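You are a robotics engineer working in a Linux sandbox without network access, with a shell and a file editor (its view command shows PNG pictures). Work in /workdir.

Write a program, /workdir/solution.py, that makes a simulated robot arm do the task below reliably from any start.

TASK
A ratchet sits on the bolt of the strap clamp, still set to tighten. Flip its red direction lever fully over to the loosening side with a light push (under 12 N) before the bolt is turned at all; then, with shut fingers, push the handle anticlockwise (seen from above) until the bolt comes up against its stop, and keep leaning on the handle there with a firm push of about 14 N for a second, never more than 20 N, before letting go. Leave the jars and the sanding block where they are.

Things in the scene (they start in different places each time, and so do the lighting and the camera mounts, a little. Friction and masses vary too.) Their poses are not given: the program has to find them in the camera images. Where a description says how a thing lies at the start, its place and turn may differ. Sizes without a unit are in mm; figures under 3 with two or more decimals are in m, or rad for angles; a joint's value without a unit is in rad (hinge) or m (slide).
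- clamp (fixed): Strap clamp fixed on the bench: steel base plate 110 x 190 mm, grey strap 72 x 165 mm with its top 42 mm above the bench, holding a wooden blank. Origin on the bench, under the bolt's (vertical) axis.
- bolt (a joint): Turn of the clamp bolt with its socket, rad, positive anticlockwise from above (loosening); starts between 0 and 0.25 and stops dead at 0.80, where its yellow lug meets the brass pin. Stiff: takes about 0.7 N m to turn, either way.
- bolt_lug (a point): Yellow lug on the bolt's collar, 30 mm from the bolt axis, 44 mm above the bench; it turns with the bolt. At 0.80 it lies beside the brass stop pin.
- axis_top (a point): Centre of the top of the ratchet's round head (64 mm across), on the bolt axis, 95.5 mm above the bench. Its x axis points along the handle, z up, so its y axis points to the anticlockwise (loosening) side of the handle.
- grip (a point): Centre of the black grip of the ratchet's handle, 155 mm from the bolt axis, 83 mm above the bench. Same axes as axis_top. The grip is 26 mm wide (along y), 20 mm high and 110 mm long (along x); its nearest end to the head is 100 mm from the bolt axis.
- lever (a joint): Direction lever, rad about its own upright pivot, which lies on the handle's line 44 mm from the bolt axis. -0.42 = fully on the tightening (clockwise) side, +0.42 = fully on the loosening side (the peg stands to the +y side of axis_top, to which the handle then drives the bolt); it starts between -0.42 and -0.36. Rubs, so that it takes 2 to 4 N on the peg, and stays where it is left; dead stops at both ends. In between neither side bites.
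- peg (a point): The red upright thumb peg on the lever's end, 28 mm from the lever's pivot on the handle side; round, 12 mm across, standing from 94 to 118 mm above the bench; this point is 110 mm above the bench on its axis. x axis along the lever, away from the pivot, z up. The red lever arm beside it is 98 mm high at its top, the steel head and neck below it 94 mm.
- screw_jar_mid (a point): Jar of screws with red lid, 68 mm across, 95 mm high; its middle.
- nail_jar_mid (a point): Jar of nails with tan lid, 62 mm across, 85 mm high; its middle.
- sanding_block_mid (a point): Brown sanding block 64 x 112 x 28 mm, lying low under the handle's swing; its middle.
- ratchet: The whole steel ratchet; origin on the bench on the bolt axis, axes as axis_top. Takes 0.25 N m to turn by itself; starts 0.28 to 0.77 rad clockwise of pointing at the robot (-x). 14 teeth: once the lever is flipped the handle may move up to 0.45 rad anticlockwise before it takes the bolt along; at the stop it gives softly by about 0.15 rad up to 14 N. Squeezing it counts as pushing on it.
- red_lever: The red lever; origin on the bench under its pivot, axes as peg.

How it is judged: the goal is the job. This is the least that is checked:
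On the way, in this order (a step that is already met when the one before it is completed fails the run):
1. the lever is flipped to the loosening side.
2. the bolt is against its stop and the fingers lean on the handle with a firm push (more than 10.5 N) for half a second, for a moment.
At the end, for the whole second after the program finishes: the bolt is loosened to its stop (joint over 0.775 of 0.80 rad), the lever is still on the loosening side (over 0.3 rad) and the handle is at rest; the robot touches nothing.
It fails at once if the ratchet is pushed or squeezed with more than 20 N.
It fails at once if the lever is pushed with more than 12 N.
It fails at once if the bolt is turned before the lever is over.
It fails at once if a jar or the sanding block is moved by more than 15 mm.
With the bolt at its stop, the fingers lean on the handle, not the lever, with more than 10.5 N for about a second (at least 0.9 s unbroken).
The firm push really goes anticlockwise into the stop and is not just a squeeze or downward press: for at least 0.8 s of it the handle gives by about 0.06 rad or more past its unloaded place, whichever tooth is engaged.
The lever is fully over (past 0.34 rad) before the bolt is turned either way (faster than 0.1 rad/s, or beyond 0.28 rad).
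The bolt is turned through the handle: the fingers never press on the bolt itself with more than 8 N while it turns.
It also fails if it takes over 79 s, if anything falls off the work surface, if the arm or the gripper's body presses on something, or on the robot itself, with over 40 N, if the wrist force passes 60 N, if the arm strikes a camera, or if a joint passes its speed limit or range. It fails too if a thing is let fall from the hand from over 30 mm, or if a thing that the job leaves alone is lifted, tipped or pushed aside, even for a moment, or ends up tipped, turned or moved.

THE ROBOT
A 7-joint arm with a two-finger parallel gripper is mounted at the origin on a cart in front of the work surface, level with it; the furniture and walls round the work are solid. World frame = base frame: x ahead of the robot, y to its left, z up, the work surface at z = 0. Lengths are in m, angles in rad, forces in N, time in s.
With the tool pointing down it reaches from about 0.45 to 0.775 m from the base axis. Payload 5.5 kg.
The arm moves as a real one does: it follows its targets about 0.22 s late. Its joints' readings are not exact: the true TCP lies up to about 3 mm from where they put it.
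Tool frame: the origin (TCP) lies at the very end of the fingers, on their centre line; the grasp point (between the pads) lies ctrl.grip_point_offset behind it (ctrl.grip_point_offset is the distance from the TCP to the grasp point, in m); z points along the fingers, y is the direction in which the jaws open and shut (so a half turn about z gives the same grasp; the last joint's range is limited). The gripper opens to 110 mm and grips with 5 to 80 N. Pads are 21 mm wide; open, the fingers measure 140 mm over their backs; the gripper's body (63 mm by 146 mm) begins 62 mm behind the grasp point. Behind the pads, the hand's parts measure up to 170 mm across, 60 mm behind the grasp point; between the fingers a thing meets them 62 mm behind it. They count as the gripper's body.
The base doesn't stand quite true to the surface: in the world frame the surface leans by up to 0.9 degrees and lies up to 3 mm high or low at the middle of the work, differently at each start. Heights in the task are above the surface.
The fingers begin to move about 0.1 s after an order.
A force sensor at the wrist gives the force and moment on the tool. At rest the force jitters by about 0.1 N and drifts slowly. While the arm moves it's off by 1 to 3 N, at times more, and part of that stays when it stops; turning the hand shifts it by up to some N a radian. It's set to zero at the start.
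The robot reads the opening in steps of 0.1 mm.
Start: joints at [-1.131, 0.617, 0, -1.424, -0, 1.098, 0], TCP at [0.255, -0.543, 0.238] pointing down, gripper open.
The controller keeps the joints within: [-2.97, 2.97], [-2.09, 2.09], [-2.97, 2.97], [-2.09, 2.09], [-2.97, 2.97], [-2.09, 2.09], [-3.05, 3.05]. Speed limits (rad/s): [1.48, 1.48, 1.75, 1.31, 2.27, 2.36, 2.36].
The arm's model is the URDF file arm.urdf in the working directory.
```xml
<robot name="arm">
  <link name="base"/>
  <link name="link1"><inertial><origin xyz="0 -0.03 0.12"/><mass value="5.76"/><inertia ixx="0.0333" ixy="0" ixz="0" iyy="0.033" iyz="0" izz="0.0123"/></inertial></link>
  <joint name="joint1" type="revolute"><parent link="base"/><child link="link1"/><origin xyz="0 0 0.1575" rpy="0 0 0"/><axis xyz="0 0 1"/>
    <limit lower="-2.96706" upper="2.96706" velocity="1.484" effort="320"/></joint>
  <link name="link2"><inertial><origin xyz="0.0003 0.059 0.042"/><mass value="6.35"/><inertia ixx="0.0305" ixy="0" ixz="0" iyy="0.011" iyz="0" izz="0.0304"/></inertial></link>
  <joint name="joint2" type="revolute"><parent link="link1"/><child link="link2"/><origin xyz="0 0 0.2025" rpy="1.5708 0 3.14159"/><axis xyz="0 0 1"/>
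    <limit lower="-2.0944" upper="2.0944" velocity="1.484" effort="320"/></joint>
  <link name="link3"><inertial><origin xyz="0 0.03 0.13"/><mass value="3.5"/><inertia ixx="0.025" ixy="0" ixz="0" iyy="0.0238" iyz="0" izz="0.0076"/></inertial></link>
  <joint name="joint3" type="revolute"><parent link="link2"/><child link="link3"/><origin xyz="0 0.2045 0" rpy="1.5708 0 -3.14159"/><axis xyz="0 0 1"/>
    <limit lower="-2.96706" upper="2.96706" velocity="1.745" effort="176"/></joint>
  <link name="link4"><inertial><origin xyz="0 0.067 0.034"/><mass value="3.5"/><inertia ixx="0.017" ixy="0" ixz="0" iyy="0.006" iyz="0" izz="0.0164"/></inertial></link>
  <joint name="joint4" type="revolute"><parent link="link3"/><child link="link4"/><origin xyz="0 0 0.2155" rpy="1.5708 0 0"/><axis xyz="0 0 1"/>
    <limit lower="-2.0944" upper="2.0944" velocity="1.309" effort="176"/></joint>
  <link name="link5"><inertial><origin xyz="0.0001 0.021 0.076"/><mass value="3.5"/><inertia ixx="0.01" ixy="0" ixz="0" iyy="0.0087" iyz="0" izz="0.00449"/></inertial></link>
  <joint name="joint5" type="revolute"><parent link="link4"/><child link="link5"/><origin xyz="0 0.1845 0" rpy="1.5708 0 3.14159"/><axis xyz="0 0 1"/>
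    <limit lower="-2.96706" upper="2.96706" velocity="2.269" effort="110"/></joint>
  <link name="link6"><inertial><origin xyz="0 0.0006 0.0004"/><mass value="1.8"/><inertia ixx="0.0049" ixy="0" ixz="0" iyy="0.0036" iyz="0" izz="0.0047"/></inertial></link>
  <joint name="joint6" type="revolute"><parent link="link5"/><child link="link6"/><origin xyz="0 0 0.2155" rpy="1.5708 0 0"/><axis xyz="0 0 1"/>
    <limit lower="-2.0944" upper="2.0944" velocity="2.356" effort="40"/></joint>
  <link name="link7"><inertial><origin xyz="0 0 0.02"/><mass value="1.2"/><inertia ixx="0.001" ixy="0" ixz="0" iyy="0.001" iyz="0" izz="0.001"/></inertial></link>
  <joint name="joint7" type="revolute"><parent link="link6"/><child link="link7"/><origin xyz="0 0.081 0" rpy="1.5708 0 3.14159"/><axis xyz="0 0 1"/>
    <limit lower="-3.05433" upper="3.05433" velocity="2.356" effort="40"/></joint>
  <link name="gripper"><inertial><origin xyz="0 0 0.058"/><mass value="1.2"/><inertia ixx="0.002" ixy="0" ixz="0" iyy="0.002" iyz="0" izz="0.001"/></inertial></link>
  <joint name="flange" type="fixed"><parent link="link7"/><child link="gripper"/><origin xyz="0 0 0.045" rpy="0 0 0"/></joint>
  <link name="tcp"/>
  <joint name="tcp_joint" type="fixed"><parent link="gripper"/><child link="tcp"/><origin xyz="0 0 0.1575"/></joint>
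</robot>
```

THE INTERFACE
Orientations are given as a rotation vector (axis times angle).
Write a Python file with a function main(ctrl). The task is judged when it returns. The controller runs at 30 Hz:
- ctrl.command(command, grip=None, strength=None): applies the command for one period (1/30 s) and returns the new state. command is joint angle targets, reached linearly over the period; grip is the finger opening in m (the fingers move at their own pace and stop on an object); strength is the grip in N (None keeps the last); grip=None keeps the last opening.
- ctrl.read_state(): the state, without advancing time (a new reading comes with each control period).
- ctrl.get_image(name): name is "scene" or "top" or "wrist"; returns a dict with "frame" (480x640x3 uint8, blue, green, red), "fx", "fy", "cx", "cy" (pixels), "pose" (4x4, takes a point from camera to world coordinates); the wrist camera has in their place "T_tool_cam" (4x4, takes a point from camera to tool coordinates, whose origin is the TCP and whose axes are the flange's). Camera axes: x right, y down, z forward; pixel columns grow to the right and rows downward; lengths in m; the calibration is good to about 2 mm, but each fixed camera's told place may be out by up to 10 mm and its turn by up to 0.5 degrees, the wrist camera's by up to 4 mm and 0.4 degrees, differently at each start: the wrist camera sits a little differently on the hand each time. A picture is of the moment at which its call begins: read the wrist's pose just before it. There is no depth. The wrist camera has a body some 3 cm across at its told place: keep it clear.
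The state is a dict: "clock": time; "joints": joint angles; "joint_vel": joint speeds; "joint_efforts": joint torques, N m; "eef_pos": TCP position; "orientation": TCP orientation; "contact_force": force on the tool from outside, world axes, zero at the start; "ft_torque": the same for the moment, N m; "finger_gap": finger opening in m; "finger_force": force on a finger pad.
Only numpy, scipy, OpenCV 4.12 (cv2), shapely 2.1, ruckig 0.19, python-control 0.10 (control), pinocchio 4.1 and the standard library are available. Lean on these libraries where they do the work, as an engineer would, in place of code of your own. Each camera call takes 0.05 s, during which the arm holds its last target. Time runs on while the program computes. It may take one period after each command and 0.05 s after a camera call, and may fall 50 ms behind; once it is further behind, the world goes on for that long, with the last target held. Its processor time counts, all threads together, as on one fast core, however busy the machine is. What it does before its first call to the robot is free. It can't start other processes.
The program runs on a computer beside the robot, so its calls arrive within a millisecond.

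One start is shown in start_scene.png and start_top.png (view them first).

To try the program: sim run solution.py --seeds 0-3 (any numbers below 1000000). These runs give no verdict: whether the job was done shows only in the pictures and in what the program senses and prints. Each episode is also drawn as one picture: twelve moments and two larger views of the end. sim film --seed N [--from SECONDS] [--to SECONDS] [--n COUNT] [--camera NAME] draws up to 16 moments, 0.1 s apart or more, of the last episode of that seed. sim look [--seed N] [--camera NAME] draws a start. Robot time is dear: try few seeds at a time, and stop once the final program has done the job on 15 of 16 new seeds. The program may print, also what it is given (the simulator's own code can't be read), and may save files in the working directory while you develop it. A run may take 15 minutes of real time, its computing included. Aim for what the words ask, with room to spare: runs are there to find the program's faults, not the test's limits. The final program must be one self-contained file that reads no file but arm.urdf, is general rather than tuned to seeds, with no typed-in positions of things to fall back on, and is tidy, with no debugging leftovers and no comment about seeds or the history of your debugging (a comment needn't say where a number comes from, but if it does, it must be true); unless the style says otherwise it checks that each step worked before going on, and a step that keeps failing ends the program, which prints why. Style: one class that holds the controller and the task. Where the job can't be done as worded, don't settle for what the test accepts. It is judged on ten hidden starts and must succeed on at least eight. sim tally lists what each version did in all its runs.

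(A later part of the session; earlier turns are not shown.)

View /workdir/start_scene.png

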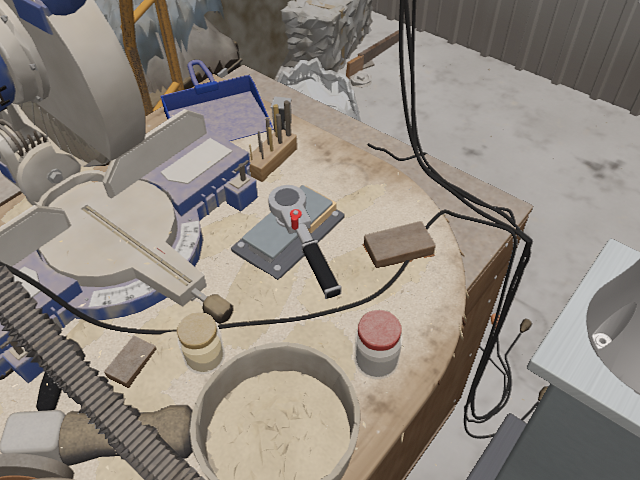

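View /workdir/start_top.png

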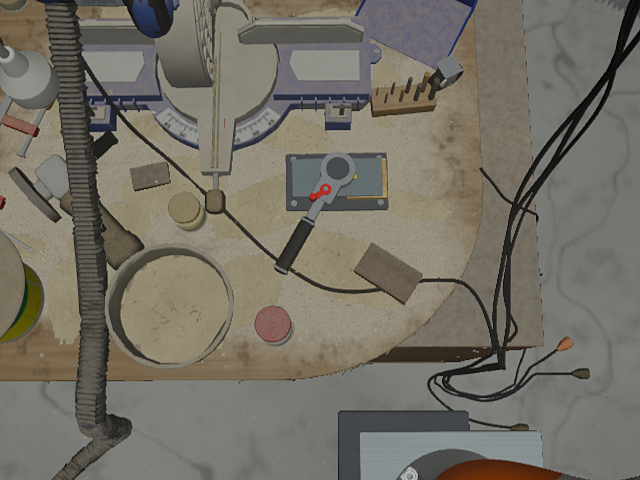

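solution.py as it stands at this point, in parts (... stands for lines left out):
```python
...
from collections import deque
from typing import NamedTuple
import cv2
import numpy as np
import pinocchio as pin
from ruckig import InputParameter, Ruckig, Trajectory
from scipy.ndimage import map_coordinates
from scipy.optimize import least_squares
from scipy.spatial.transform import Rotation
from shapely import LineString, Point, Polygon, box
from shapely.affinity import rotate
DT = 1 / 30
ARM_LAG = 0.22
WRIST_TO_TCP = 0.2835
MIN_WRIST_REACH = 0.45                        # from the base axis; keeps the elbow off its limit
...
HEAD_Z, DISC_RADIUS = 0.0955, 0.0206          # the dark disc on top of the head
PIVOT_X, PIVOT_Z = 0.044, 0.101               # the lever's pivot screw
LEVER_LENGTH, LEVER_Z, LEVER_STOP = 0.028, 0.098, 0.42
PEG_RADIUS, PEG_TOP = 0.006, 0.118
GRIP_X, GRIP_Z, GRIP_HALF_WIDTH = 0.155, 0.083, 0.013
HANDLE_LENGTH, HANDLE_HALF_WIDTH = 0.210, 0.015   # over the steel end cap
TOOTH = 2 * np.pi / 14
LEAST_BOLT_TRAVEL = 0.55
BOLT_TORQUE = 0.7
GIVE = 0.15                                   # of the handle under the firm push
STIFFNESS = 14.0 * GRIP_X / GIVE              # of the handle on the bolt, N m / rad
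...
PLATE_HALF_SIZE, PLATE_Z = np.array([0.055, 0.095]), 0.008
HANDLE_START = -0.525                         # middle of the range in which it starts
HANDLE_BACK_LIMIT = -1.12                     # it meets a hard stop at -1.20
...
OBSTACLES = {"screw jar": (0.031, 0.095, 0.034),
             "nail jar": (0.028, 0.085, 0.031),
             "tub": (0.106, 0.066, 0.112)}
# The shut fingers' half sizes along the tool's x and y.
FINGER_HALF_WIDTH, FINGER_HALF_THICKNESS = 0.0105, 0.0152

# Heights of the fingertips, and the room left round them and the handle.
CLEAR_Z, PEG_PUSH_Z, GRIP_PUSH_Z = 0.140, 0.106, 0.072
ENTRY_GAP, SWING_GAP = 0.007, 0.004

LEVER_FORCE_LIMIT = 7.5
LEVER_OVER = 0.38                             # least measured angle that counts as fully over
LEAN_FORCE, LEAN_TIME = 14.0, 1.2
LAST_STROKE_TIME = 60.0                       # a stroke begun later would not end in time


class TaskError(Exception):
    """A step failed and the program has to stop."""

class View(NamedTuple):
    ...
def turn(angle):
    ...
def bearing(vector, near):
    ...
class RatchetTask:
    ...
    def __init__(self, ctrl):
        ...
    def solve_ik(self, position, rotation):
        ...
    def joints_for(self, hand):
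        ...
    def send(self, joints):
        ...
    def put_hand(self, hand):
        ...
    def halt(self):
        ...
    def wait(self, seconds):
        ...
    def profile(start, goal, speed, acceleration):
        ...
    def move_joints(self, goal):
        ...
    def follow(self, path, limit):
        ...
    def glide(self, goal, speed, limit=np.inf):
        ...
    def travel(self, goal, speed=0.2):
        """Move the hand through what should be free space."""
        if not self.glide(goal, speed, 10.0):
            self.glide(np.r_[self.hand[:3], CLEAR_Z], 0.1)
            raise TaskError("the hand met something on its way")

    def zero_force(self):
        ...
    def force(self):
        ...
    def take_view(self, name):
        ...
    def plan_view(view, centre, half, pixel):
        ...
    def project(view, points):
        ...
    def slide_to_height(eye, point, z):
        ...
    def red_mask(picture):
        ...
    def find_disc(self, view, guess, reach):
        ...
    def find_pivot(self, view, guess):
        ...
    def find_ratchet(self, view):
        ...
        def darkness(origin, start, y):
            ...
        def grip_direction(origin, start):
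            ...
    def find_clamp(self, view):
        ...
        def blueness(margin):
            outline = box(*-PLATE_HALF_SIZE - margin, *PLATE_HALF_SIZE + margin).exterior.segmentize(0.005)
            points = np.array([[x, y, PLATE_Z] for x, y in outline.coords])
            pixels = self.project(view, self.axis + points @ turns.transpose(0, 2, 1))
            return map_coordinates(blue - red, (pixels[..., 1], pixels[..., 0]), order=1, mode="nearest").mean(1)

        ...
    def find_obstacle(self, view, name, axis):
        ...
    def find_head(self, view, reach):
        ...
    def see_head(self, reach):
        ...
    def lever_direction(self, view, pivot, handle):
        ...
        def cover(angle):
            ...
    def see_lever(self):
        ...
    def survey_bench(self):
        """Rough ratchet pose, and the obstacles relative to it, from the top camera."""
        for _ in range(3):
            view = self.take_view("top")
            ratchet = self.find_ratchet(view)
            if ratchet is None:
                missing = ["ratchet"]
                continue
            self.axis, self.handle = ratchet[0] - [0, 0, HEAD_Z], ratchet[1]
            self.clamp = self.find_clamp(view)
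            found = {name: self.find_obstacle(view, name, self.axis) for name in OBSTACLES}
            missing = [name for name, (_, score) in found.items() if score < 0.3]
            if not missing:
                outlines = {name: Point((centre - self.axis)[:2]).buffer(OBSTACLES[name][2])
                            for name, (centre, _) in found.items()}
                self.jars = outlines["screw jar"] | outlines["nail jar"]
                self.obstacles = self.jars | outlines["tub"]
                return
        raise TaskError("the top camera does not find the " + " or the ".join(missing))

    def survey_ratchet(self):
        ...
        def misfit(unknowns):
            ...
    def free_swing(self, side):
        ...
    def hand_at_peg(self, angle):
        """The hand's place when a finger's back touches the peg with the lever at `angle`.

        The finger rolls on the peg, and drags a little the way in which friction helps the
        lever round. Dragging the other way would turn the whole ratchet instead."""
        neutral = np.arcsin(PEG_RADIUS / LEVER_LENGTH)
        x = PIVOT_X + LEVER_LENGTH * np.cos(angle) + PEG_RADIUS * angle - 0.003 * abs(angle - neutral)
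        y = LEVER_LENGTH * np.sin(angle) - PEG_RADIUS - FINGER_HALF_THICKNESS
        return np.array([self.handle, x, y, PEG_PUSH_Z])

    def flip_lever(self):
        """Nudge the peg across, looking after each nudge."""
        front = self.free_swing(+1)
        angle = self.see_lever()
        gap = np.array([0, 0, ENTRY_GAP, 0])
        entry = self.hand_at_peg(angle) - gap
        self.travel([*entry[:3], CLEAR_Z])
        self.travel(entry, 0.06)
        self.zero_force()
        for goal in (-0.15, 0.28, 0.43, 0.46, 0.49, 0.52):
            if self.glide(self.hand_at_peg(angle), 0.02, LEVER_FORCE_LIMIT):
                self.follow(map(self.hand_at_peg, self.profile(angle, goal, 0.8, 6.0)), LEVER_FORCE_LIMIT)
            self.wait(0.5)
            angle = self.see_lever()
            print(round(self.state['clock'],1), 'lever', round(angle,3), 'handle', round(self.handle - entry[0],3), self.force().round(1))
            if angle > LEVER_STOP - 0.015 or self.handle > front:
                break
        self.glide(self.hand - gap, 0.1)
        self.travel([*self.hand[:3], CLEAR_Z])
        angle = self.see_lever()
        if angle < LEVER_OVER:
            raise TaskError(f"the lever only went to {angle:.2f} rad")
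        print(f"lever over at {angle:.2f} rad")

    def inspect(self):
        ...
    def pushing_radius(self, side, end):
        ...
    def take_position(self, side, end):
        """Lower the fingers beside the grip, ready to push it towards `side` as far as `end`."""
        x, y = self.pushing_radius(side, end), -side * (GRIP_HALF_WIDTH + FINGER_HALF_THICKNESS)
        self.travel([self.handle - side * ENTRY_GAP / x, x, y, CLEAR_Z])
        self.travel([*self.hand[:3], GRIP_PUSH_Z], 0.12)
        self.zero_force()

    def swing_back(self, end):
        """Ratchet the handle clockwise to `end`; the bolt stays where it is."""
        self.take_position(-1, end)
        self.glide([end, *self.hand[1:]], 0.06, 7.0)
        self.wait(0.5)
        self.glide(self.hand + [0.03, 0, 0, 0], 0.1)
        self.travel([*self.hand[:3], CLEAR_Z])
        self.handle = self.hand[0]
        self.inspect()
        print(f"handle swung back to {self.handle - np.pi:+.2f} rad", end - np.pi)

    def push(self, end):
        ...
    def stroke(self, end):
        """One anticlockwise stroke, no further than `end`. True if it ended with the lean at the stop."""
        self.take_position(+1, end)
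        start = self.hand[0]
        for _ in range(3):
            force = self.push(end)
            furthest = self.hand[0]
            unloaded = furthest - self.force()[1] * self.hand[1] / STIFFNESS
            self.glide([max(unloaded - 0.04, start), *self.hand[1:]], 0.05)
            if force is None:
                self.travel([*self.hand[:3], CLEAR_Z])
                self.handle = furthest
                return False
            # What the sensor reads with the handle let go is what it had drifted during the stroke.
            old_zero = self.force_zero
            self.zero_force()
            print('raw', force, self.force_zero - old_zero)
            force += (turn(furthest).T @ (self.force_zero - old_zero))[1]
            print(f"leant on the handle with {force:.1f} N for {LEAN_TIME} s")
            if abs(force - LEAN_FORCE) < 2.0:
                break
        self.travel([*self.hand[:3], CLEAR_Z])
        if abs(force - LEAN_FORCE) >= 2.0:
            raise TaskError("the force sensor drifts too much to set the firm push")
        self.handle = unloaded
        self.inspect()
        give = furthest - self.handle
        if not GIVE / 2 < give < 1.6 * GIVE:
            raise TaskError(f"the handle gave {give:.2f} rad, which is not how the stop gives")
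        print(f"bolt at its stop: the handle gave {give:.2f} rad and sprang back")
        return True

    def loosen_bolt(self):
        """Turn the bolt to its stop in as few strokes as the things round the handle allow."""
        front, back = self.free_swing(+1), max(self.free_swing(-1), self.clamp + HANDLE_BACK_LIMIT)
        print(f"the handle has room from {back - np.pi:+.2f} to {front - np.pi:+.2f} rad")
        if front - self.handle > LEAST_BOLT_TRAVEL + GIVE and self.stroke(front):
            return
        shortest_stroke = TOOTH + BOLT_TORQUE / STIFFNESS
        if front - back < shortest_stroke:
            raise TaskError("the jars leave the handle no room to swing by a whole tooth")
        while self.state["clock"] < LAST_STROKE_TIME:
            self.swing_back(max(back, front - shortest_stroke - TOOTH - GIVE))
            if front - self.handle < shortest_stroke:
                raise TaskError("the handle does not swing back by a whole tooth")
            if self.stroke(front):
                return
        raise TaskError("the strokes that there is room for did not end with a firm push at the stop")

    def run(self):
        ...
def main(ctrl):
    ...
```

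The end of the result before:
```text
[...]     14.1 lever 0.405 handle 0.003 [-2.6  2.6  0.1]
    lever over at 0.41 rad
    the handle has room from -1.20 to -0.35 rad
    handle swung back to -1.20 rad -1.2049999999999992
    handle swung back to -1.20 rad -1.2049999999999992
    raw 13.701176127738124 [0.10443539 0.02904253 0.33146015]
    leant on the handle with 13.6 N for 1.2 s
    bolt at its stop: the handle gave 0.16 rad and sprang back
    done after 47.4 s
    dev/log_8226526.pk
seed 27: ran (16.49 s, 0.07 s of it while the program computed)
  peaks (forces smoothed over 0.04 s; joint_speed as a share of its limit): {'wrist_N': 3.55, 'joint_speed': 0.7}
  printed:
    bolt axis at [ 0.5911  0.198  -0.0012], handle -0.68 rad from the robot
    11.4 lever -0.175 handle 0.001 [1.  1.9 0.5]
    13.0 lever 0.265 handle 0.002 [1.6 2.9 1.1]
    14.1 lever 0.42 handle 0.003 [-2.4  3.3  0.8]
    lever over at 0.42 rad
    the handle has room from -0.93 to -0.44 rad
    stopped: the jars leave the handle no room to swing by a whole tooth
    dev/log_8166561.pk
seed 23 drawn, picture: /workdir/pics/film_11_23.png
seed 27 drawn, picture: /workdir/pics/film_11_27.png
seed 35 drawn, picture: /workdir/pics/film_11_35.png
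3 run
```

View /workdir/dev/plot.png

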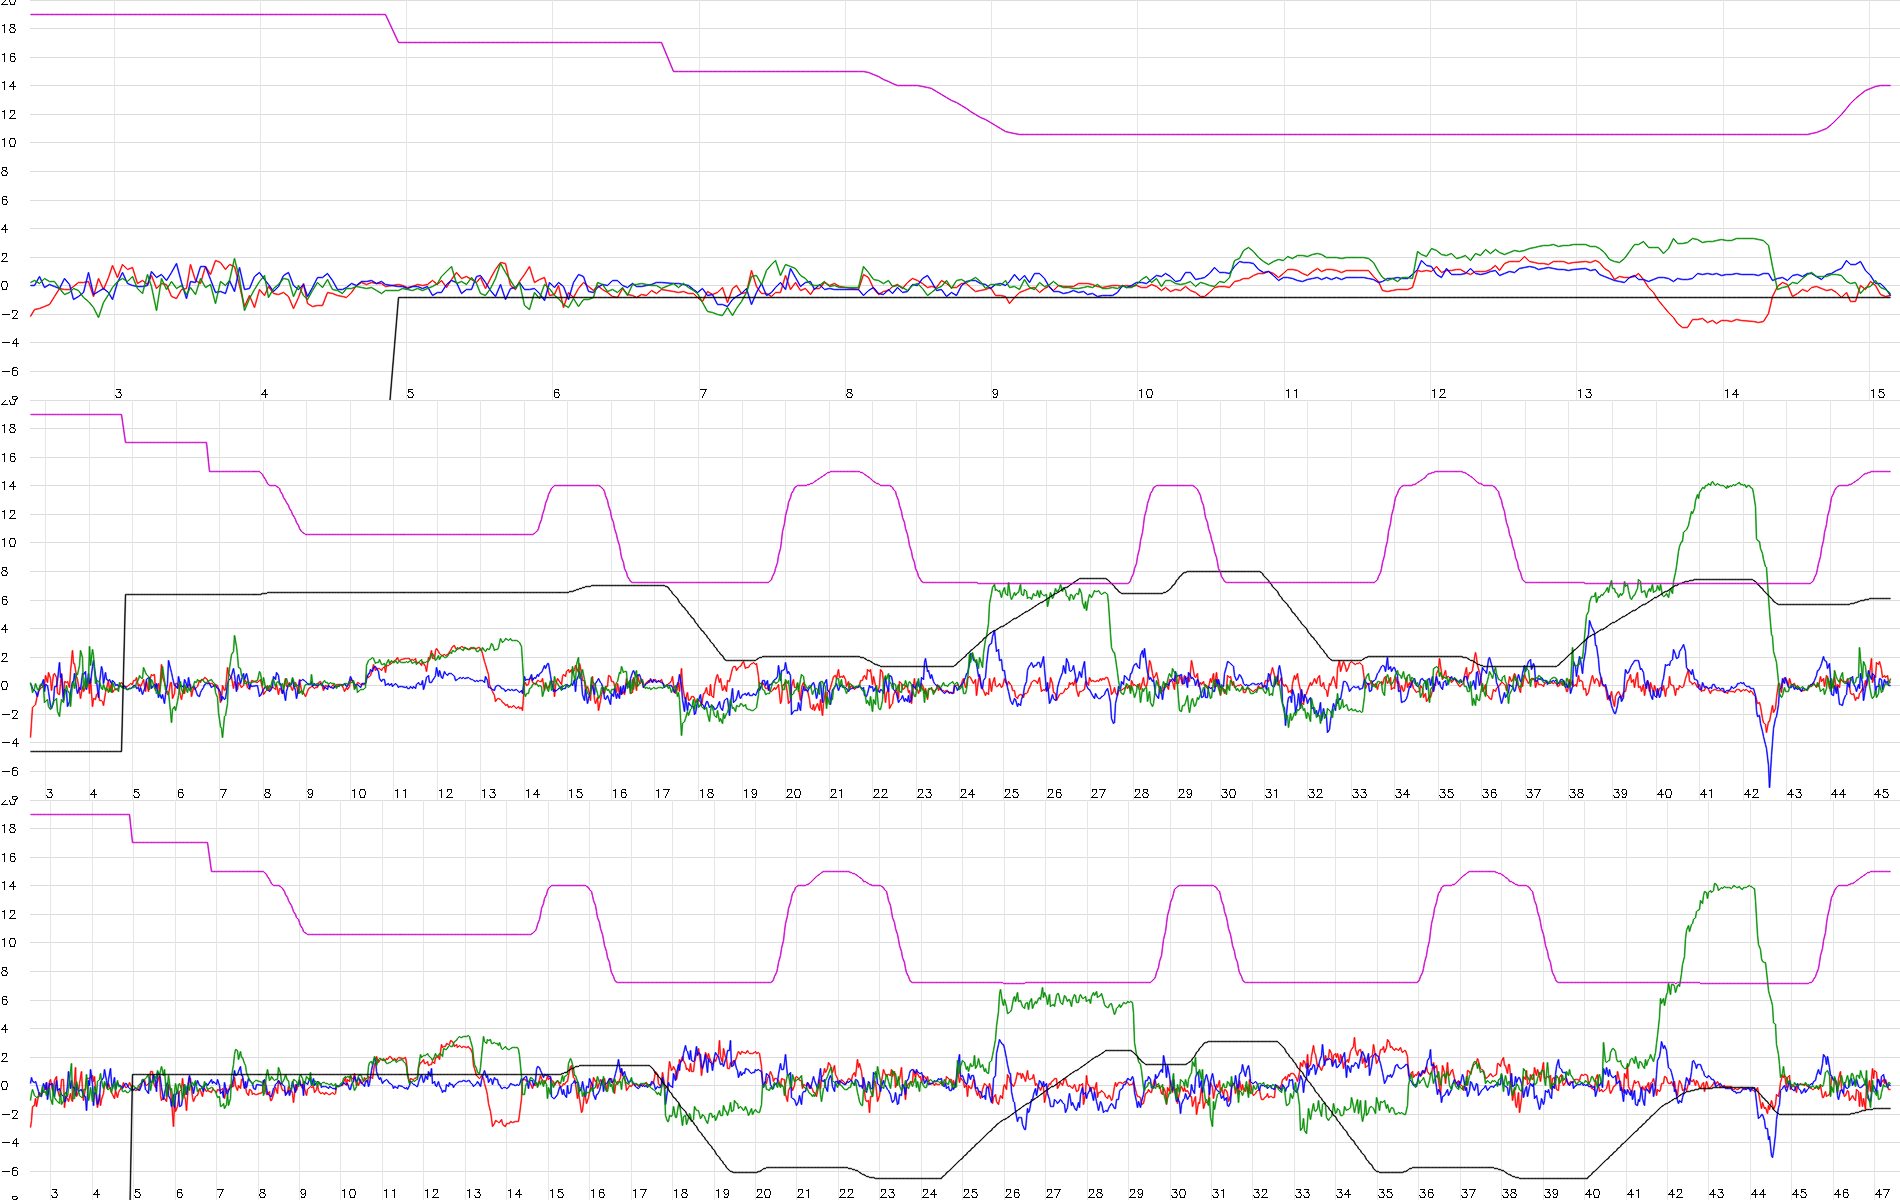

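```bash
cd /workdir; cat > dev/i.py <<'E'
import sys,time;sys.path.insert(0,'.')
import solution as S
from solution import *
import pickle,glob
class C:
    def read_state(s): return s.x[0]
    def get_image(s,n): return s.x[1][n]
L,I=pickle.load(open('dev/log_8166561.pk','rb'));c=C();c.x=(I[0][1],{'top':I[0][2]});T=RatchetTask(c);T.survey_bench()
print([round(g.distance(Point(0,0)),4) for g in T.jars.geoms],T.clamp-np.pi)
for g in (.004,.003,.002,.001,0.0001): S.SWING_GAP=g;print(g,T.free_swing(1)-np.pi,T.free_swing(-1)-np.pi)
E
python3 dev/i.py; sim film --seed 35 --camera top --from 0 --to 46.5 --n 2; sim film --seed 35 --from 25.5 --to 46.5 --n 6
```

View /workdir/pics/film_11_35.png

```text
[0.2108, 0.1725] -0.234999999999999
0.004 -0.4449999999999994 -0.9249999999999994
0.003 -0.43499999999999917 -0.9299999999999993
0.002 -0.41999999999999904 -0.9349999999999992
0.001 -0.40499999999999936 -0.9399999999999995
0.0001 0.9150000000000009 -0.9449999999999994
picture: /workdir/pics/part_0_35.png
picture: /workdir/pics/part_1_35.png
```

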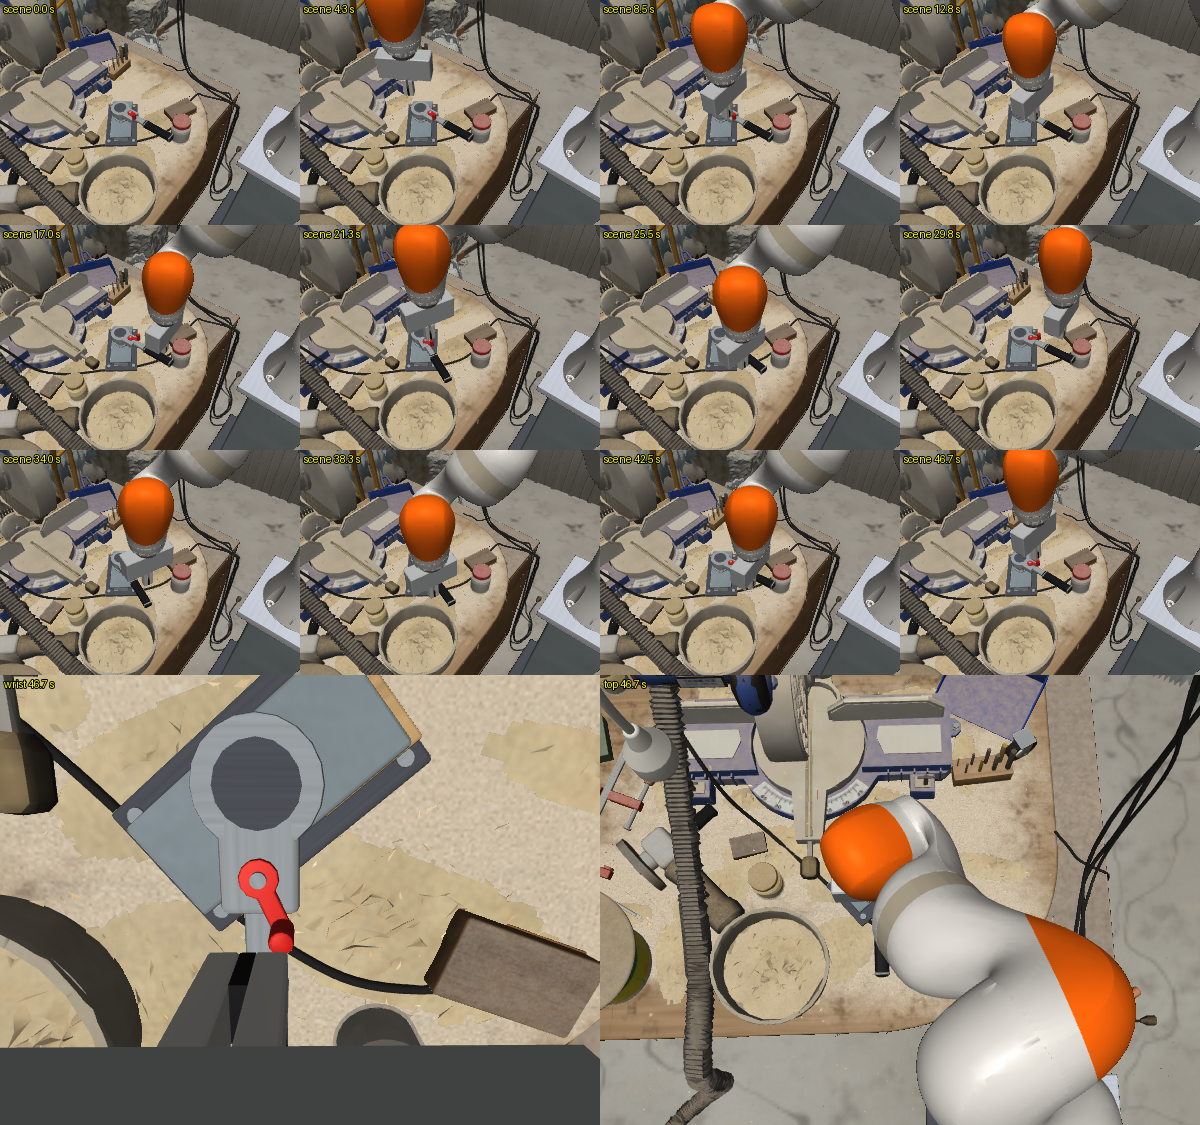

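```bash
cd /workdir; python3 - <<'E'
s=open('solution.py').read()
def rep(a,b):
    global s
    assert a in s,a
    s=s.replace(a,b)
s=''.join(l for l in s.splitlines(True) if "print(round(" not in l and "print('raw'" not in l)
rep(''' rad", end - np.pi)''',''' rad")''')
rep('''            if angle > LEVER_STOP - 0.015 or self.handle > front:
''','''            ratchet_follows = angle > LEVER_OVER and self.handle > entry[0] + 0.012
            if angle > LEVER_STOP - 0.005 or ratchet_follows or self.handle > front:
''')
rep("14.0, 1.2","14.0, 1.1")
rep("box(*-PLATE_HALF_SIZE - margin, *PLATE_HALF_SIZE + margin)","box(*(-PLATE_HALF_SIZE - margin), *(PLATE_HALF_SIZE + margin))")
rep("other way would turn","other way could turn")
rep('''        """Lower the fingers''','''        """Lower the fingers''')
rep("Rough ratchet pose, and the obstacles relative to it, from the top camera.","The ratchet's rough pose, the clamp's turn and the obstacles, from the top camera.")
rep("LEVER_FORCE_LIMIT = 7.5\n","LEVER_FORCE_LIMIT = 7.5\nFREE_FORCE_LIMIT, BACK_SWING_FORCE_LIMIT = 10.0, 7.0\n")
rep("self.glide(goal, speed, 10.0)","self.glide(goal, speed, FREE_FORCE_LIMIT)")
rep("0.06, 7.0)","0.06, BACK_SWING_FORCE_LIMIT)")
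rep('''        for goal in (-0.15''','''        for goal in (-0.15''')
rep('''"the jars leave the handle no room to swing by a whole tooth"''','''"a jar blocks the handle, and there is no room to ratchet it by a whole tooth"''')
open('solution.py','w').write(s)
E
cat solution.py; sim run solution.py --seeds 100-107
```

```text
"""Flip a ratchet's direction lever, then loosen the clamp bolt up to its stop.

1. The top camera finds the ratchet and the tall things round it.
2. Three wrist views fix the ratchet's pose and the wrist camera's place on the hand.
3. The shut fingers nudge the peg over in steps, each checked by the wrist camera.
4. They push the handle round and lean on it at the stop. Where a jar stands in the
   handle's way, the handle is ratcheted back and the bolt is turned in shorter strokes.

The ratchet's frame has x along the handle and y to its anticlockwise (loosening) side.
Lengths are in m, angles in rad, forces in N.
"""
from collections import deque
from typing import NamedTuple

import cv2
import numpy as np
import pinocchio as pin
from ruckig import InputParameter, Ruckig, Trajectory
from scipy.ndimage import map_coordinates
from scipy.optimize import least_squares
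from scipy.spatial.transform import Rotation
from shapely import LineString, Point, Polygon, box
from shapely.affinity import rotate

DT = 1 / 30
ARM_LAG = 0.22
WRIST_TO_TCP = 0.2835
MIN_WRIST_REACH = 0.45                        # from the base axis; keeps the elbow off its limit

# The ratchet; heights are above the bench.
HEAD_Z, DISC_RADIUS = 0.0955, 0.0206          # the dark disc on top of the head
PIVOT_X, PIVOT_Z = 0.044, 0.101               # the lever's pivot screw
LEVER_LENGTH, LEVER_Z, LEVER_STOP = 0.028, 0.098, 0.42
PEG_RADIUS, PEG_TOP = 0.006, 0.118
GRIP_X, GRIP_Z, GRIP_HALF_WIDTH = 0.155, 0.083, 0.013
HANDLE_LENGTH, HANDLE_HALF_WIDTH = 0.210, 0.015   # over the steel end cap
TOOTH = 2 * np.pi / 14
LEAST_BOLT_TRAVEL = 0.55
BOLT_TORQUE = 0.7
GIVE = 0.15                                   # of the handle under the firm push
STIFFNESS = 14.0 * GRIP_X / GIVE              # of the handle on the bolt, N m / rad

# The clamp. The handle's directions are counted from the base plate's short axis.
PLATE_HALF_SIZE, PLATE_Z = np.array([0.055, 0.095]), 0.008
HANDLE_START = -0.525                         # middle of the range in which it starts
HANDLE_BACK_LIMIT = -1.12                     # it meets a hard stop at -1.20

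# Round things in the way: radius of the visible top edge, height, outer radius.
# The jars are as tall as the handle; the sawdust tub is lower, and only the fingertips avoid it.
OBSTACLES = {"screw jar": (0.031, 0.095, 0.034),
             "nail jar": (0.028, 0.085, 0.031),
             "tub": (0.106, 0.066, 0.112)}

# The shut fingers' half sizes along the tool's x and y.
FINGER_HALF_WIDTH, FINGER_HALF_THICKNESS = 0.0105, 0.0152

# Heights of the fingertips, and the room left round them and the handle.
CLEAR_Z, PEG_PUSH_Z, GRIP_PUSH_Z = 0.140, 0.106, 0.072
ENTRY_GAP, SWING_GAP = 0.007, 0.004

LEVER_FORCE_LIMIT = 7.5
FREE_FORCE_LIMIT, BACK_SWING_FORCE_LIMIT = 10.0, 7.0
LEVER_OVER = 0.38                             # least measured angle that counts as fully over
LEAN_FORCE, LEAN_TIME = 14.0, 1.1
LAST_STROKE_TIME = 60.0                       # a stroke begun later would not end in time


class TaskError(Exception):
    """A step failed and the program has to stop."""


class View(NamedTuple):
    """A picture, its camera matrix, and the world poses of the camera and the tool."""
    frame: np.ndarray
    matrix: np.ndarray
    pose: np.ndarray
    tool: np.ndarray


def turn(angle):
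    """Rotation matrix about the vertical."""
    return pin.rpy.rpyToMatrix(0.0, 0.0, float(angle))


def bearing(vector, near):
    """Direction of a vector seen from above, within half a turn of `near`."""
    return near + (np.arctan2(vector[1], vector[0]) - near + np.pi) % (2 * np.pi) - np.pi


class RatchetTask:
    """Holds the controller and carries out the task.

    Near the ratchet the hand's place is (yaw, x, y, height): the TCP in the frame that the
    ratchet has when its handle points along `yaw`, with the fingers' backs facing along y."""

    def __init__(self, ctrl):
        self.model = pin.buildModelFromUrdf("arm.urdf")
        self.data = self.model.createData()
        self.ctrl = ctrl
        self.state = ctrl.read_state()
        self.joints = np.array(self.state["joints"])      # last joint targets
        self.hand = None                                  # last commanded place of the hand
        self.hand_trail = deque(maxlen=round(ARM_LAG / DT))
        self.forces = deque(maxlen=8)
        self.force_zero = np.zeros(3)
        self.camera_shift = np.zeros(3)                   # error of the wrist camera's told place
        self.axis = None                                  # the bench under the bolt's axis
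        self.handle = None                                # direction of the handle
        self.clamp = None                                 # direction of the base plate's short axis
        self.jars = self.obstacles = None                 # outlines, relative to the axis

    # ---------------------------------------------------------------- motion

    def solve_ik(self, position, rotation):
        """Joint angles for a tool pose, near the last targets and with joint 3 left as it is."""
        q, free, tcp = self.joints.copy(), [0, 1, 3, 4, 5, 6], self.model.getFrameId("tcp")
        for _ in range(80):
            pin.framesForwardKinematics(self.model, self.data, q)
            pose = self.data.oMf[tcp]
            error = np.r_[position - pose.translation, pin.log3(rotation @ pose.rotation.T)]
            if np.abs(error).max() < 1e-6:
                if np.all(np.abs(q) < self.model.upperPositionLimit - 0.02):
                    return q
                break
            jacobian = pin.computeFrameJacobian(self.model, self.data, q, tcp, pin.LOCAL_WORLD_ALIGNED)
            step = np.linalg.lstsq(jacobian[:, free], error, rcond=None)[0]
            q[free] += step * min(1.0, 0.3 / np.abs(step).max())
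        raise TaskError(f"the arm cannot reach {np.round(position, 3)}")

    def joints_for(self, hand):
        """Joint angles for a place of the hand; close to the base the wrist leans away from it."""
        yaw, x, y, z = hand
        shortfall = MIN_WRIST_REACH - (np.hypot(*self.axis[:2]) - x)
        lean = np.arcsin(np.clip(shortfall / WRIST_TO_TCP, 0.0, 0.5))
        return self.solve_ik(self.axis + turn(yaw) @ [x, y, z], pin.rpy.rpyToMatrix(np.pi, -lean, yaw))

    def send(self, joints):
        """One control period, with the fingers shut."""
        self.joints = joints
        self.state = self.ctrl.command(joints, grip=0.0, strength=60.0)
        self.forces.append(np.array(self.state["contact_force"]))

    def put_hand(self, hand):
        self.hand = np.array(hand, float)
        self.hand_trail.append(self.hand)
        self.send(self.joints_for(self.hand))

    def halt(self):
        """Stop where the lagging arm is now, rather than at its last target."""
        self.put_hand(self.hand_trail[0])

    def wait(self, seconds):
        for _ in range(round(seconds / DT)):
            self.put_hand(self.hand)

    @staticmethod
    def profile(start, goal, speed, acceleration):
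        """A smooth straight move from rest to rest, one point per period."""
        request, trajectory = InputParameter(1), Trajectory(1)
        span = np.maximum(np.abs(goal - start), 1e-4)
        request.current_position, request.target_position = [0.0], [1.0]
        request.max_velocity = [np.min(speed / span)]
        request.max_acceleration = [np.min(acceleration / span)]
        request.max_jerk = [10 * np.min(acceleration / span)]
        Ruckig(1).calculate(request, trajectory)
        for t in np.arange(DT, trajectory.duration + DT, DT):
            yield start + (goal - start) * trajectory.at_time(min(t, trajectory.duration))[0][0]

    def move_joints(self, goal):
        for joints in self.profile(self.joints, goal, 0.7 * self.model.velocityLimit, 2.5):
            self.send(joints)

    def follow(self, path, limit):
        """Move the hand along a path; halts and returns False if the force passes `limit`."""
        for hand in path:
            self.put_hand(hand)
            if np.linalg.norm(self.force()) > limit:
                self.halt()
                return False
        return True

    def glide(self, goal, speed, limit=np.inf):
        """Follow a smooth path to `goal`, the grip's radius turning yaw into distance."""
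        scale = np.array([1 / GRIP_X, 1, 1, 1])
        return self.follow(self.profile(self.hand, np.array(goal), speed * scale, 0.6 * scale), limit)

    def travel(self, goal, speed=0.2):
        """Move the hand through what should be free space."""
        if not self.glide(goal, speed, FREE_FORCE_LIMIT):
            self.glide(np.r_[self.hand[:3], CLEAR_Z], 0.1)
            raise TaskError("the hand met something on its way")

    def zero_force(self):
        """Let the arm come to rest, touching nothing, and take the force there as zero."""
        self.wait(0.6)
        self.force_zero = np.mean(self.forces, axis=0)

    def force(self):
        """The force that the fingers exert, lightly smoothed, in the ratchet's axes."""
        return turn(self.hand[0]).T @ (self.force_zero - np.mean(list(self.forces)[-3:], axis=0))

    # ---------------------------------------------------------------- vision

    def take_view(self, name):
        state = self.ctrl.read_state()
        image = self.ctrl.get_image(name)
        tool = pin.SE3(pin.exp3(np.array(state["orientation"])), np.array(state["eef_pos"])).homogeneous
        if name == "wrist":
            pose = tool @ image["T_tool_cam"]
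            pose[:3, 3] += tool[:3, :3] @ self.camera_shift
        else:
            pose = np.array(image["pose"])
        matrix = np.array([[image["fx"], 0, image["cx"]], [0, image["fy"], image["cy"]], [0, 0, 1]])
        return View(image["frame"], matrix, pose, tool)

    @staticmethod
    def plan_view(view, centre, half, pixel):
        """Resample a view onto the level plane through `centre`.

        Returns the picture and a function from its (column, row) to world points."""
        corner = centre - [half, half, 0]
        basis = np.c_[[pixel, 0, 0], [0, pixel, 0], corner - view.pose[:3, 3]]
        size = round(2 * half / pixel) + 1
        plan = cv2.warpPerspective(view.frame, view.matrix @ view.pose[:3, :3].T @ basis, (size, size),
                                   flags=cv2.INTER_LINEAR | cv2.WARP_INVERSE_MAP,
                                   borderMode=cv2.BORDER_REPLICATE)
        return plan, lambda p: corner + [p[0] * pixel, p[1] * pixel, 0]

    @staticmethod
    def project(view, points):
        """Pixels of world points."""
        p = (points - view.pose[:3, 3]) @ view.pose[:3, :3] @ view.matrix.T
        return p[..., :2] / p[..., 2:]

    @staticmethod
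    def slide_to_height(eye, point, z):
        """The point at height z on the line of sight from `eye` through `point`."""
        return eye + (point - eye) * (z - eye[2]) / (point[2] - eye[2])

    @staticmethod
    def red_mask(picture):
        """Pixels of the lever's strong red."""
        blue, green, red = cv2.split(picture.astype(np.float32))
        return ((red > 2.1 * np.maximum(green, blue)) & (red > green + 15)).astype(np.uint8)

    def find_disc(self, view, guess, reach):
        """Centre of the dark disc on the ratchet's head within `reach` of a guess, or None."""
        pixel, ring = 0.0005, 0.028
        plan, to_world = self.plan_view(view, guess, reach + ring, pixel)
        grey = cv2.GaussianBlur(plan[..., 1], (0, 0), 1.0)
        n = round(ring / pixel)
        radius = np.hypot(*np.mgrid[-n:n + 1, -n:n + 1]) * pixel
        inside, around = radius < DISC_RADIUS, (radius > DISC_RADIUS) & (radius < ring)
        match = cv2.matchTemplate(grey, around.astype(np.uint8), cv2.TM_CCOEFF_NORMED,
                                  mask=(inside | around).astype(np.uint8))
        _, score, _, (col, row) = cv2.minMaxLoc(np.nan_to_num(match, posinf=0, neginf=0))
        if score < 0.6:
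            return None
        patch = grey[row:row + 2 * n + 1, col:col + 2 * n + 1]
        dark = (patch < (np.median(patch[inside]) + np.median(patch[around])) / 2) & (inside | around)
        contours, _ = cv2.findContours(dark.astype(np.uint8), cv2.RETR_EXTERNAL, cv2.CHAIN_APPROX_NONE)
        centre, diameters, _ = cv2.fitEllipse(max(contours, key=len))
        if np.abs(np.array(diameters) * pixel / 2 - DISC_RADIUS).max() > 0.003:
            return None
        return to_world(np.add(centre, (col, row)))

    def find_pivot(self, view, guess):
        """Centre of the pivot screw, the hole in the red lever, near a guess, or None."""
        pixel = 0.00025
        plan, to_world = self.plan_view(view, guess, 0.035, pixel)
        contours, tree = cv2.findContours(self.red_mask(plan), cv2.RETR_CCOMP, cv2.CHAIN_APPROX_NONE)
        for index, contour in enumerate(contours):
            if tree[0, index, 3] >= 0 and 4e-5 < cv2.contourArea(contour) * pixel ** 2 < 1.3e-4:
                return to_world(cv2.fitEllipse(contour)[0])
        return None

    def find_ratchet(self, view):
        """Rough bolt axis and handle direction: a red lever between a black grip and a dark disc."""
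        grey = np.log(cv2.GaussianBlur(view.frame[..., 1], (0, 0), 0.7) + 8.0)
        yaws = np.pi + np.arange(-1.6, 1.6, 0.02)
        turns = Rotation.from_euler("z", yaws[:, None]).as_matrix()

        def darkness(origin, start, y):
            """Of a line beside the handle's, for each handle direction."""
            line = np.array([[x - start, y, GRIP_Z - origin[2]] for x in np.linspace(0.112, 0.198, 12)])
            pixels = self.project(view, origin + line @ turns.transpose(0, 2, 1))
            return -map_coordinates(grey, (pixels[..., 1], pixels[..., 0]), order=1, mode="nearest").mean(1)

        def grip_direction(origin, start):
            score = (np.mean([darkness(origin, start, y) for y in (-0.008, 0, 0.008)], axis=0)
                     - np.mean([darkness(origin, start, y) for y in (-0.019, 0.019)], axis=0))
            return yaws[score.argmax()], score.max()

        found = []
        eye = view.pose[:3, 3]
        _, _, stats, centres = cv2.connectedComponentsWithStats(self.red_mask(view.frame))
        for area, centre in zip(stats[1:, cv2.CC_STAT_AREA], centres[1:]):
            if not 40 < area < 400:
                continue
            sight = view.pose[:3, :3] @ np.linalg.solve(view.matrix, np.r_[centre, 1])
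            lever = self.slide_to_height(eye, eye + sight, PIVOT_Z)
            lever_x = PIVOT_X + LEVER_LENGTH / 2
            yaw, _ = grip_direction(lever, lever_x)
            axis = self.find_disc(view, lever + turn(yaw) @ [-lever_x, 0, HEAD_Z - PIVOT_Z], 0.025)
            if axis is not None:
                yaw, score = grip_direction(axis, 0.0)
                found.append((score, yaw, axis))
        if not found:
            return None
        _, yaw, axis = max(found, key=lambda candidate: candidate[0])
        return axis, yaw

    def find_clamp(self, view):
        """Direction of the clamp: that at which the plate's outline parts bluish steel from wood."""
< truncated lines 315-402 >
...tchet[1]
            self.clamp = self.find_clamp(view)
            found = {name: self.find_obstacle(view, name, self.axis) for name in OBSTACLES}
            missing = [name for name, (_, score) in found.items() if score < 0.3]
            if not missing:
                outlines = {name: Point((centre - self.axis)[:2]).buffer(OBSTACLES[name][2])
                            for name, (centre, _) in found.items()}
                self.jars = outlines["screw jar"] | outlines["nail jar"]
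                self.obstacles = self.jars | outlines["tub"]
                return
        raise TaskError("the top camera does not find the " + " or the ".join(missing))

    def survey_ratchet(self):
        """Fit the ratchet's pose and the wrist camera's sideways shift to three wrist views."""
        # The arm swings round drawn in and raised, well inside the cables that hang by the bench.
        for direction in (self.joints[0] + 0.45, bearing(self.axis, 0.0) - 0.2):
            self.move_joints(self.solve_ik(turn(direction) @ [MIN_WRIST_REACH, 0, 0.28],
                                           pin.rpy.rpyToMatrix(np.pi, 0.0, direction + np.pi)))
        if self.state["finger_gap"] > 0.003:
            raise TaskError("the fingers do not shut")
        sightings = []
        for twist, x, y, z in ((-1.1, 0.04, -0.02, 0.19), (0.0, 0.075, 0.045, 0.17), (0.0, 0.07, -0.04, 0.15)):
            self.hand = np.array([self.handle + twist, x, y, z])
            self.move_joints(self.joints_for(self.hand))
            self.wait(0.4)
            sightings.append(self.see_head(0.035))

        def misfit(unknowns):
            axis, handle, shift = unknowns[:3], unknowns[3], np.r_[unknowns[4:], 0]
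            points = axis + [0, 0, HEAD_Z], axis + turn(handle) @ [PIVOT_X, 0, PIVOT_Z]
            errors = []
            for view, *seen in sightings:
                moved = view.tool[:3, :3] @ shift
                for point, sighted in zip(points, seen):
                    errors.extend((self.slide_to_height(view.pose[:3, 3] + moved, sighted + moved, point[2])
                                   - point)[:2])
            return 1000 * np.array(errors)

        fit = least_squares(misfit, np.r_[self.axis, self.handle, 0, 0])
        if np.abs(fit.fun).max() > 1.5 or abs(fit.x[2]) > 0.015:
            raise TaskError("the wrist views of the ratchet do not agree")
        self.axis, self.handle, self.camera_shift = fit.x[:3], fit.x[3], np.r_[fit.x[4:], 0]
        print(f"bolt axis at {self.axis.round(4)}, handle {self.handle - np.pi:+.2f} rad from the robot")

    def free_swing(self, side):
        """The furthest direction that the handle can swing to: side +1 anticlockwise, -1 clockwise."""
        outline = box(0, -HANDLE_HALF_WIDTH, HANDLE_LENGTH, HANDLE_HALF_WIDTH)
        angles = self.handle + side * np.arange(0.0, 1.6, 0.005)
        for angle, following in zip(angles, angles[1:]):
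            if rotate(outline, following, (0, 0), use_radians=True).distance(self.jars) < SWING_GAP:
                return angle
        return angles[-1]

    # ---------------------------------------------------------------- the lever

    def hand_at_peg(self, angle):
        """The hand's place when a finger's back touches the peg with the lever at `angle`.

        The finger rolls on the peg, and drags a little the way in which friction helps the
        lever round. Dragging the other way could turn the whole ratchet instead."""
        neutral = np.arcsin(PEG_RADIUS / LEVER_LENGTH)
        x = PIVOT_X + LEVER_LENGTH * np.cos(angle) + PEG_RADIUS * angle - 0.003 * abs(angle - neutral)
        y = LEVER_LENGTH * np.sin(angle) - PEG_RADIUS - FINGER_HALF_THICKNESS
        return np.array([self.handle, x, y, PEG_PUSH_Z])

    def flip_lever(self):
        """Nudge the peg across, looking after each nudge."""
        front = self.free_swing(+1)
        angle = self.see_lever()
        gap = np.array([0, 0, ENTRY_GAP, 0])
        entry = self.hand_at_peg(angle) - gap
        self.travel([*entry[:3], CLEAR_Z])
        self.travel(entry, 0.06)
        self.zero_force()
        for goal in (-0.15, 0.28, 0.43, 0.46, 0.49, 0.52):
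            if self.glide(self.hand_at_peg(angle), 0.02, LEVER_FORCE_LIMIT):
                self.follow(map(self.hand_at_peg, self.profile(angle, goal, 0.8, 6.0)), LEVER_FORCE_LIMIT)
            self.wait(0.5)
            angle = self.see_lever()
            ratchet_follows = angle > LEVER_OVER and self.handle > entry[0] + 0.012
            if angle > LEVER_STOP - 0.005 or ratchet_follows or self.handle > front:
                break
        self.glide(self.hand - gap, 0.1)
        self.travel([*self.hand[:3], CLEAR_Z])
        angle = self.see_lever()
        if angle < LEVER_OVER:
            raise TaskError(f"the lever only went to {angle:.2f} rad")
        print(f"lever over at {angle:.2f} rad")

    def inspect(self):
        """Look at the ratchet from above: measure the handle, and check that the lever is still over."""
        self.travel([self.handle, PIVOT_X + LEVER_LENGTH, 0.0, CLEAR_Z + 0.01])
        self.wait(0.3)
        if self.see_lever() < LEVER_OVER - 0.03:
            raise TaskError("the lever is no longer over")

    # ---------------------------------------------------------------- the handle

    def pushing_radius(self, side, end):
        """Where along the grip the fingers have room to push it to `end`, moving towards `side`."""
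        near, far = GRIP_HALF_WIDTH, GRIP_HALF_WIDTH + 2 * FINGER_HALF_THICKNESS + ENTRY_GAP
        for x in GRIP_X + np.array([0.0, -0.015, -0.03, -0.04, 0.02, 0.04]):
            fingers = box(x - FINGER_HALF_WIDTH, -side * near, x + FINGER_HALF_WIDTH, -side * far)
            if all(rotate(fingers, angle, (0, 0), use_radians=True).distance(self.obstacles) > ENTRY_GAP
                   for angle in np.linspace(self.handle, end, 20)):
                return x
        raise TaskError("there is no room for the fingers beside the handle")

    def take_position(self, side, end):
        """Lower the fingers beside the grip, ready to push it towards `side` as far as `end`."""
        x, y = self.pushing_radius(side, end), -side * (GRIP_HALF_WIDTH + FINGER_HALF_THICKNESS)
        self.travel([self.handle - side * ENTRY_GAP / x, x, y, CLEAR_Z])
        self.travel([*self.hand[:3], GRIP_PUSH_Z], 0.12)
        self.zero_force()

    def swing_back(self, end):
        """Ratchet the handle clockwise to `end`; the bolt stays where it is."""
        self.take_position(-1, end)
        self.glide([end, *self.hand[1:]], 0.06, BACK_SWING_FORCE_LIMIT)
        self.wait(0.5)
        self.glide(self.hand + [0.03, 0, 0, 0], 0.1)
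        self.travel([*self.hand[:3], CLEAR_Z])
        self.handle = self.hand[0]
        self.inspect()
        print(f"handle swung back to {self.handle - np.pi:+.2f} rad")

    def push(self, end):
        """Push the handle anticlockwise, the slower the nearer the force is to the firm push.

        Returns the mean force once it has been held, or None if the handle gets to `end` first."""
        held, periods_at_end = [], 0
        for _ in range(round(16 / DT)):
            force = self.force()
            rate = np.clip(0.025 * (LEAN_FORCE - np.linalg.norm(force)), -0.3, 0.28)
            yielding = 1e-4 + 6e-4 * max(rate, 0)         # m/s per N; keeps friction from building up
            hand = self.hand + DT * np.array([rate, -yielding * force[0], 0, -yielding * force[2]])
            self.put_hand([min(hand[0], end), *hand[1:]])
            held = held + [force[1]] if abs(force[1] - LEAN_FORCE) < 1.5 else []
            periods_at_end += hand[0] >= end
            if len(held) * DT >= LEAN_TIME:
                return np.mean(held)
            if periods_at_end * DT > 0.5 and not held:
                return None
        self.glide(self.hand - [1.5 * GIVE, 0, 0, 0], 0.05)
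        raise TaskError("the push on the handle does not settle")

    def stroke(self, end):
        """One anticlockwise stroke, no further than `end`. True if it ended with the lean at the stop."""
        self.take_position(+1, end)
        start = self.hand[0]
        for _ in range(3):
            force = self.push(end)
            furthest = self.hand[0]
            unloaded = furthest - self.force()[1] * self.hand[1] / STIFFNESS
            self.glide([max(unloaded - 0.04, start), *self.hand[1:]], 0.05)
            if force is None:
                self.travel([*self.hand[:3], CLEAR_Z])
                self.handle = furthest
                return False
            # What the sensor reads with the handle let go is what it had drifted during the stroke.
            old_zero = self.force_zero
            self.zero_force()
            force += (turn(furthest).T @ (self.force_zero - old_zero))[1]
            print(f"leant on the handle with {force:.1f} N for {LEAN_TIME} s")
            if abs(force - LEAN_FORCE) < 2.0:
                break
        self.travel([*self.hand[:3], CLEAR_Z])
        if abs(force - LEAN_FORCE) >= 2.0:
            raise TaskError("the force sensor drifts too much to set the firm push")
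        self.handle = unloaded
        self.inspect()
        give = furthest - self.handle
        if not GIVE / 2 < give < 1.6 * GIVE:
            raise TaskError(f"the handle gave {give:.2f} rad, which is not how the stop gives")
        print(f"bolt at its stop: the handle gave {give:.2f} rad and sprang back")
        return True

    def loosen_bolt(self):
        """Turn the bolt to its stop in as few strokes as the things round the handle allow."""
        front, back = self.free_swing(+1), max(self.free_swing(-1), self.clamp + HANDLE_BACK_LIMIT)
        print(f"the handle has room from {back - np.pi:+.2f} to {front - np.pi:+.2f} rad")
        if front - self.handle > LEAST_BOLT_TRAVEL + GIVE and self.stroke(front):
            return
        shortest_stroke = TOOTH + BOLT_TORQUE / STIFFNESS
        if front - back < shortest_stroke:
            raise TaskError("a jar blocks the handle, and there is no room to ratchet it by a whole tooth")
        while self.state["clock"] < LAST_STROKE_TIME:
            self.swing_back(max(back, front - shortest_stroke - TOOTH - GIVE))
            if front - self.handle < shortest_stroke:
                raise TaskError("the handle does not swing back by a whole tooth")
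            if self.stroke(front):
                return
        raise TaskError("the strokes that there is room for did not end with a firm push at the stop")

    def run(self):
        self.survey_bench()
        self.survey_ratchet()
        self.flip_lever()
        self.loosen_bolt()
        print(f"done after {self.state['clock']:.1f} s")


def main(ctrl):
    try:
        RatchetTask(ctrl).run()
    except TaskError as error:
        print("stopped:", error)
seed 100: ran (27.31 s, 0.17 s of it while the program computed)
  peaks (forces smoothed over 0.04 s; joint_speed as a share of its limit): {'wrist_N': 14.04, 'joint_speed': 0.69}
  printed:
    bolt axis at [ 0.6123  0.0587 -0.004 ], handle -0.66 rad from the robot
    lever over at 0.41 rad
    the handle has room from -1.26 to +0.94 rad
    leant on the handle with 13.8 N for 1.1 s
    bolt at its stop: the handle gave 0.16 rad and sprang back
    done after 26.0 s
seed 101: ran (29.46 s, 0.19 s of it while the program computed)
  peaks (forces smoothed over 0.04 s; joint_speed as a share of its limit): {'wrist_N': 14.27, 'joint_speed': 0.69}
  printed:
    bolt axis at [ 0.5246  0.2068 -0.0026], handle -0.20 rad from the robot
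    lever over at 0.44 rad
    the handle has room from -0.38 to +1.40 rad
    leant on the handle with 13.8 N for 1.1 s
    bolt at its stop: the handle gave 0.20 rad and sprang back
    done after 28.1 s
seed 102: ran (27.8 s, 0.07 s of it while the program computed)
  peaks (forces smoothed over 0.04 s; joint_speed as a share of its limit): {'wrist_N': 13.54, 'joint_speed': 0.69}
  printed:
    bolt axis at [ 0.6044  0.1471 -0.0088], handle -0.56 rad from the robot
    lever over at 0.43 rad
    the handle has room from -1.14 to +1.03 rad
    leant on the handle with 13.4 N for 1.1 s
    bolt at its stop: the handle gave 0.14 rad and sprang back
    done after 26.4 s
seed 103: ran (28.37 s, 0.1 s of it while the program computed)
  peaks (forces smoothed over 0.04 s; joint_speed as a share of its limit): {'wrist_N': 14.11, 'joint_speed': 0.7}
  printed:
    bolt axis at [ 0.6093  0.2159 -0.0045], handle -0.61 rad from the robot
    lever over at 0.41 rad
    the handle has room from -0.80 to +0.99 rad
    leant on the handle with 13.8 N for 1.1 s
    bolt at its stop: the handle gave 0.14 rad and sprang back
    done after 27.0 s
seed 104: ran (29.26 s, 0.12 s of it while the program computed)
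  peaks (forces smoothed over 0.04 s; joint_speed as a share of its limit): {'wrist_N': 14.0, 'joint_speed': 0.7}
  printed:
    bolt axis at [ 0.5773  0.1252 -0.0038], handle -0.73 rad from the robot
    lever over at 0.42 rad
    the handle has room from -1.38 to +0.87 rad
    leant on the handle with 13.3 N for 1.1 s
    bolt at its stop: the handle gave 0.14 rad and sprang back
    done after 27.9 s
seed 105: ran (28.24 s, 0.14 s of it while the program computed)
  peaks (forces smoothed over 0.04 s; joint_speed as a share of its limit): {'wrist_N': 13.76, 'joint_speed': 0.7}
  printed:
    bolt axis at [5.976e-01 2.266e-01 1.000e-04], handle -0.65 rad from the robot
    lever over at 0.43 rad
    the handle has room from -0.96 to +0.95 rad
    leant on the handle with 13.6 N for 1.1 s
    bolt at its stop: the handle gave 0.15 rad and sprang back
    done after 26.9 s
seed 106: ran (14.17 s, 0.08 s of it while the program computed)
  peaks (forces smoothed over 0.04 s; joint_speed as a share of its limit): {'wrist_N': 3.53, 'joint_speed': 0.69}
  printed:
    bolt axis at [ 0.5292  0.1335 -0.0016], handle -0.55 rad from the robot
    stopped: the wrist camera does not see the ratchet's head
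seed 107: ran (28.42 s, 0.19 s of it while the program computed)
  peaks (forces smoothed over 0.04 s; joint_speed as a share of its limit): {'wrist_N': 14.04, 'joint_speed': 0.7}
  printed:
    bolt axis at [ 0.5727  0.1392 -0.004 ], handle -0.82 rad from the robot
    lever over at 0.43 rad
    the handle has room from -1.30 to +0.78 rad
    leant on the handle with 13.8 N for 1.1 s
    bolt at its stop: the handle gave 0.15 rad and sprang back
    done after 27.1 s
seed 100 drawn, picture: /workdir/pics/film_19_100.png
seed 101 drawn, picture: /workdir/pics/film_19_101.png
seed 102 drawn, picture: /workdir/pics/film_19_102.png
seed 103 drawn, picture: /workdir/pics/film_19_103.png
seed 104 drawn, picture: /workdir/pics/film_19_104.png
seed 105 drawn, picture: /workdir/pics/film_19_105.png
seed 106 drawn, picture: /workdir/pics/film_19_106.png
seed 107 drawn, picture: /workdir/pics/film_19_107.png
8 run
```

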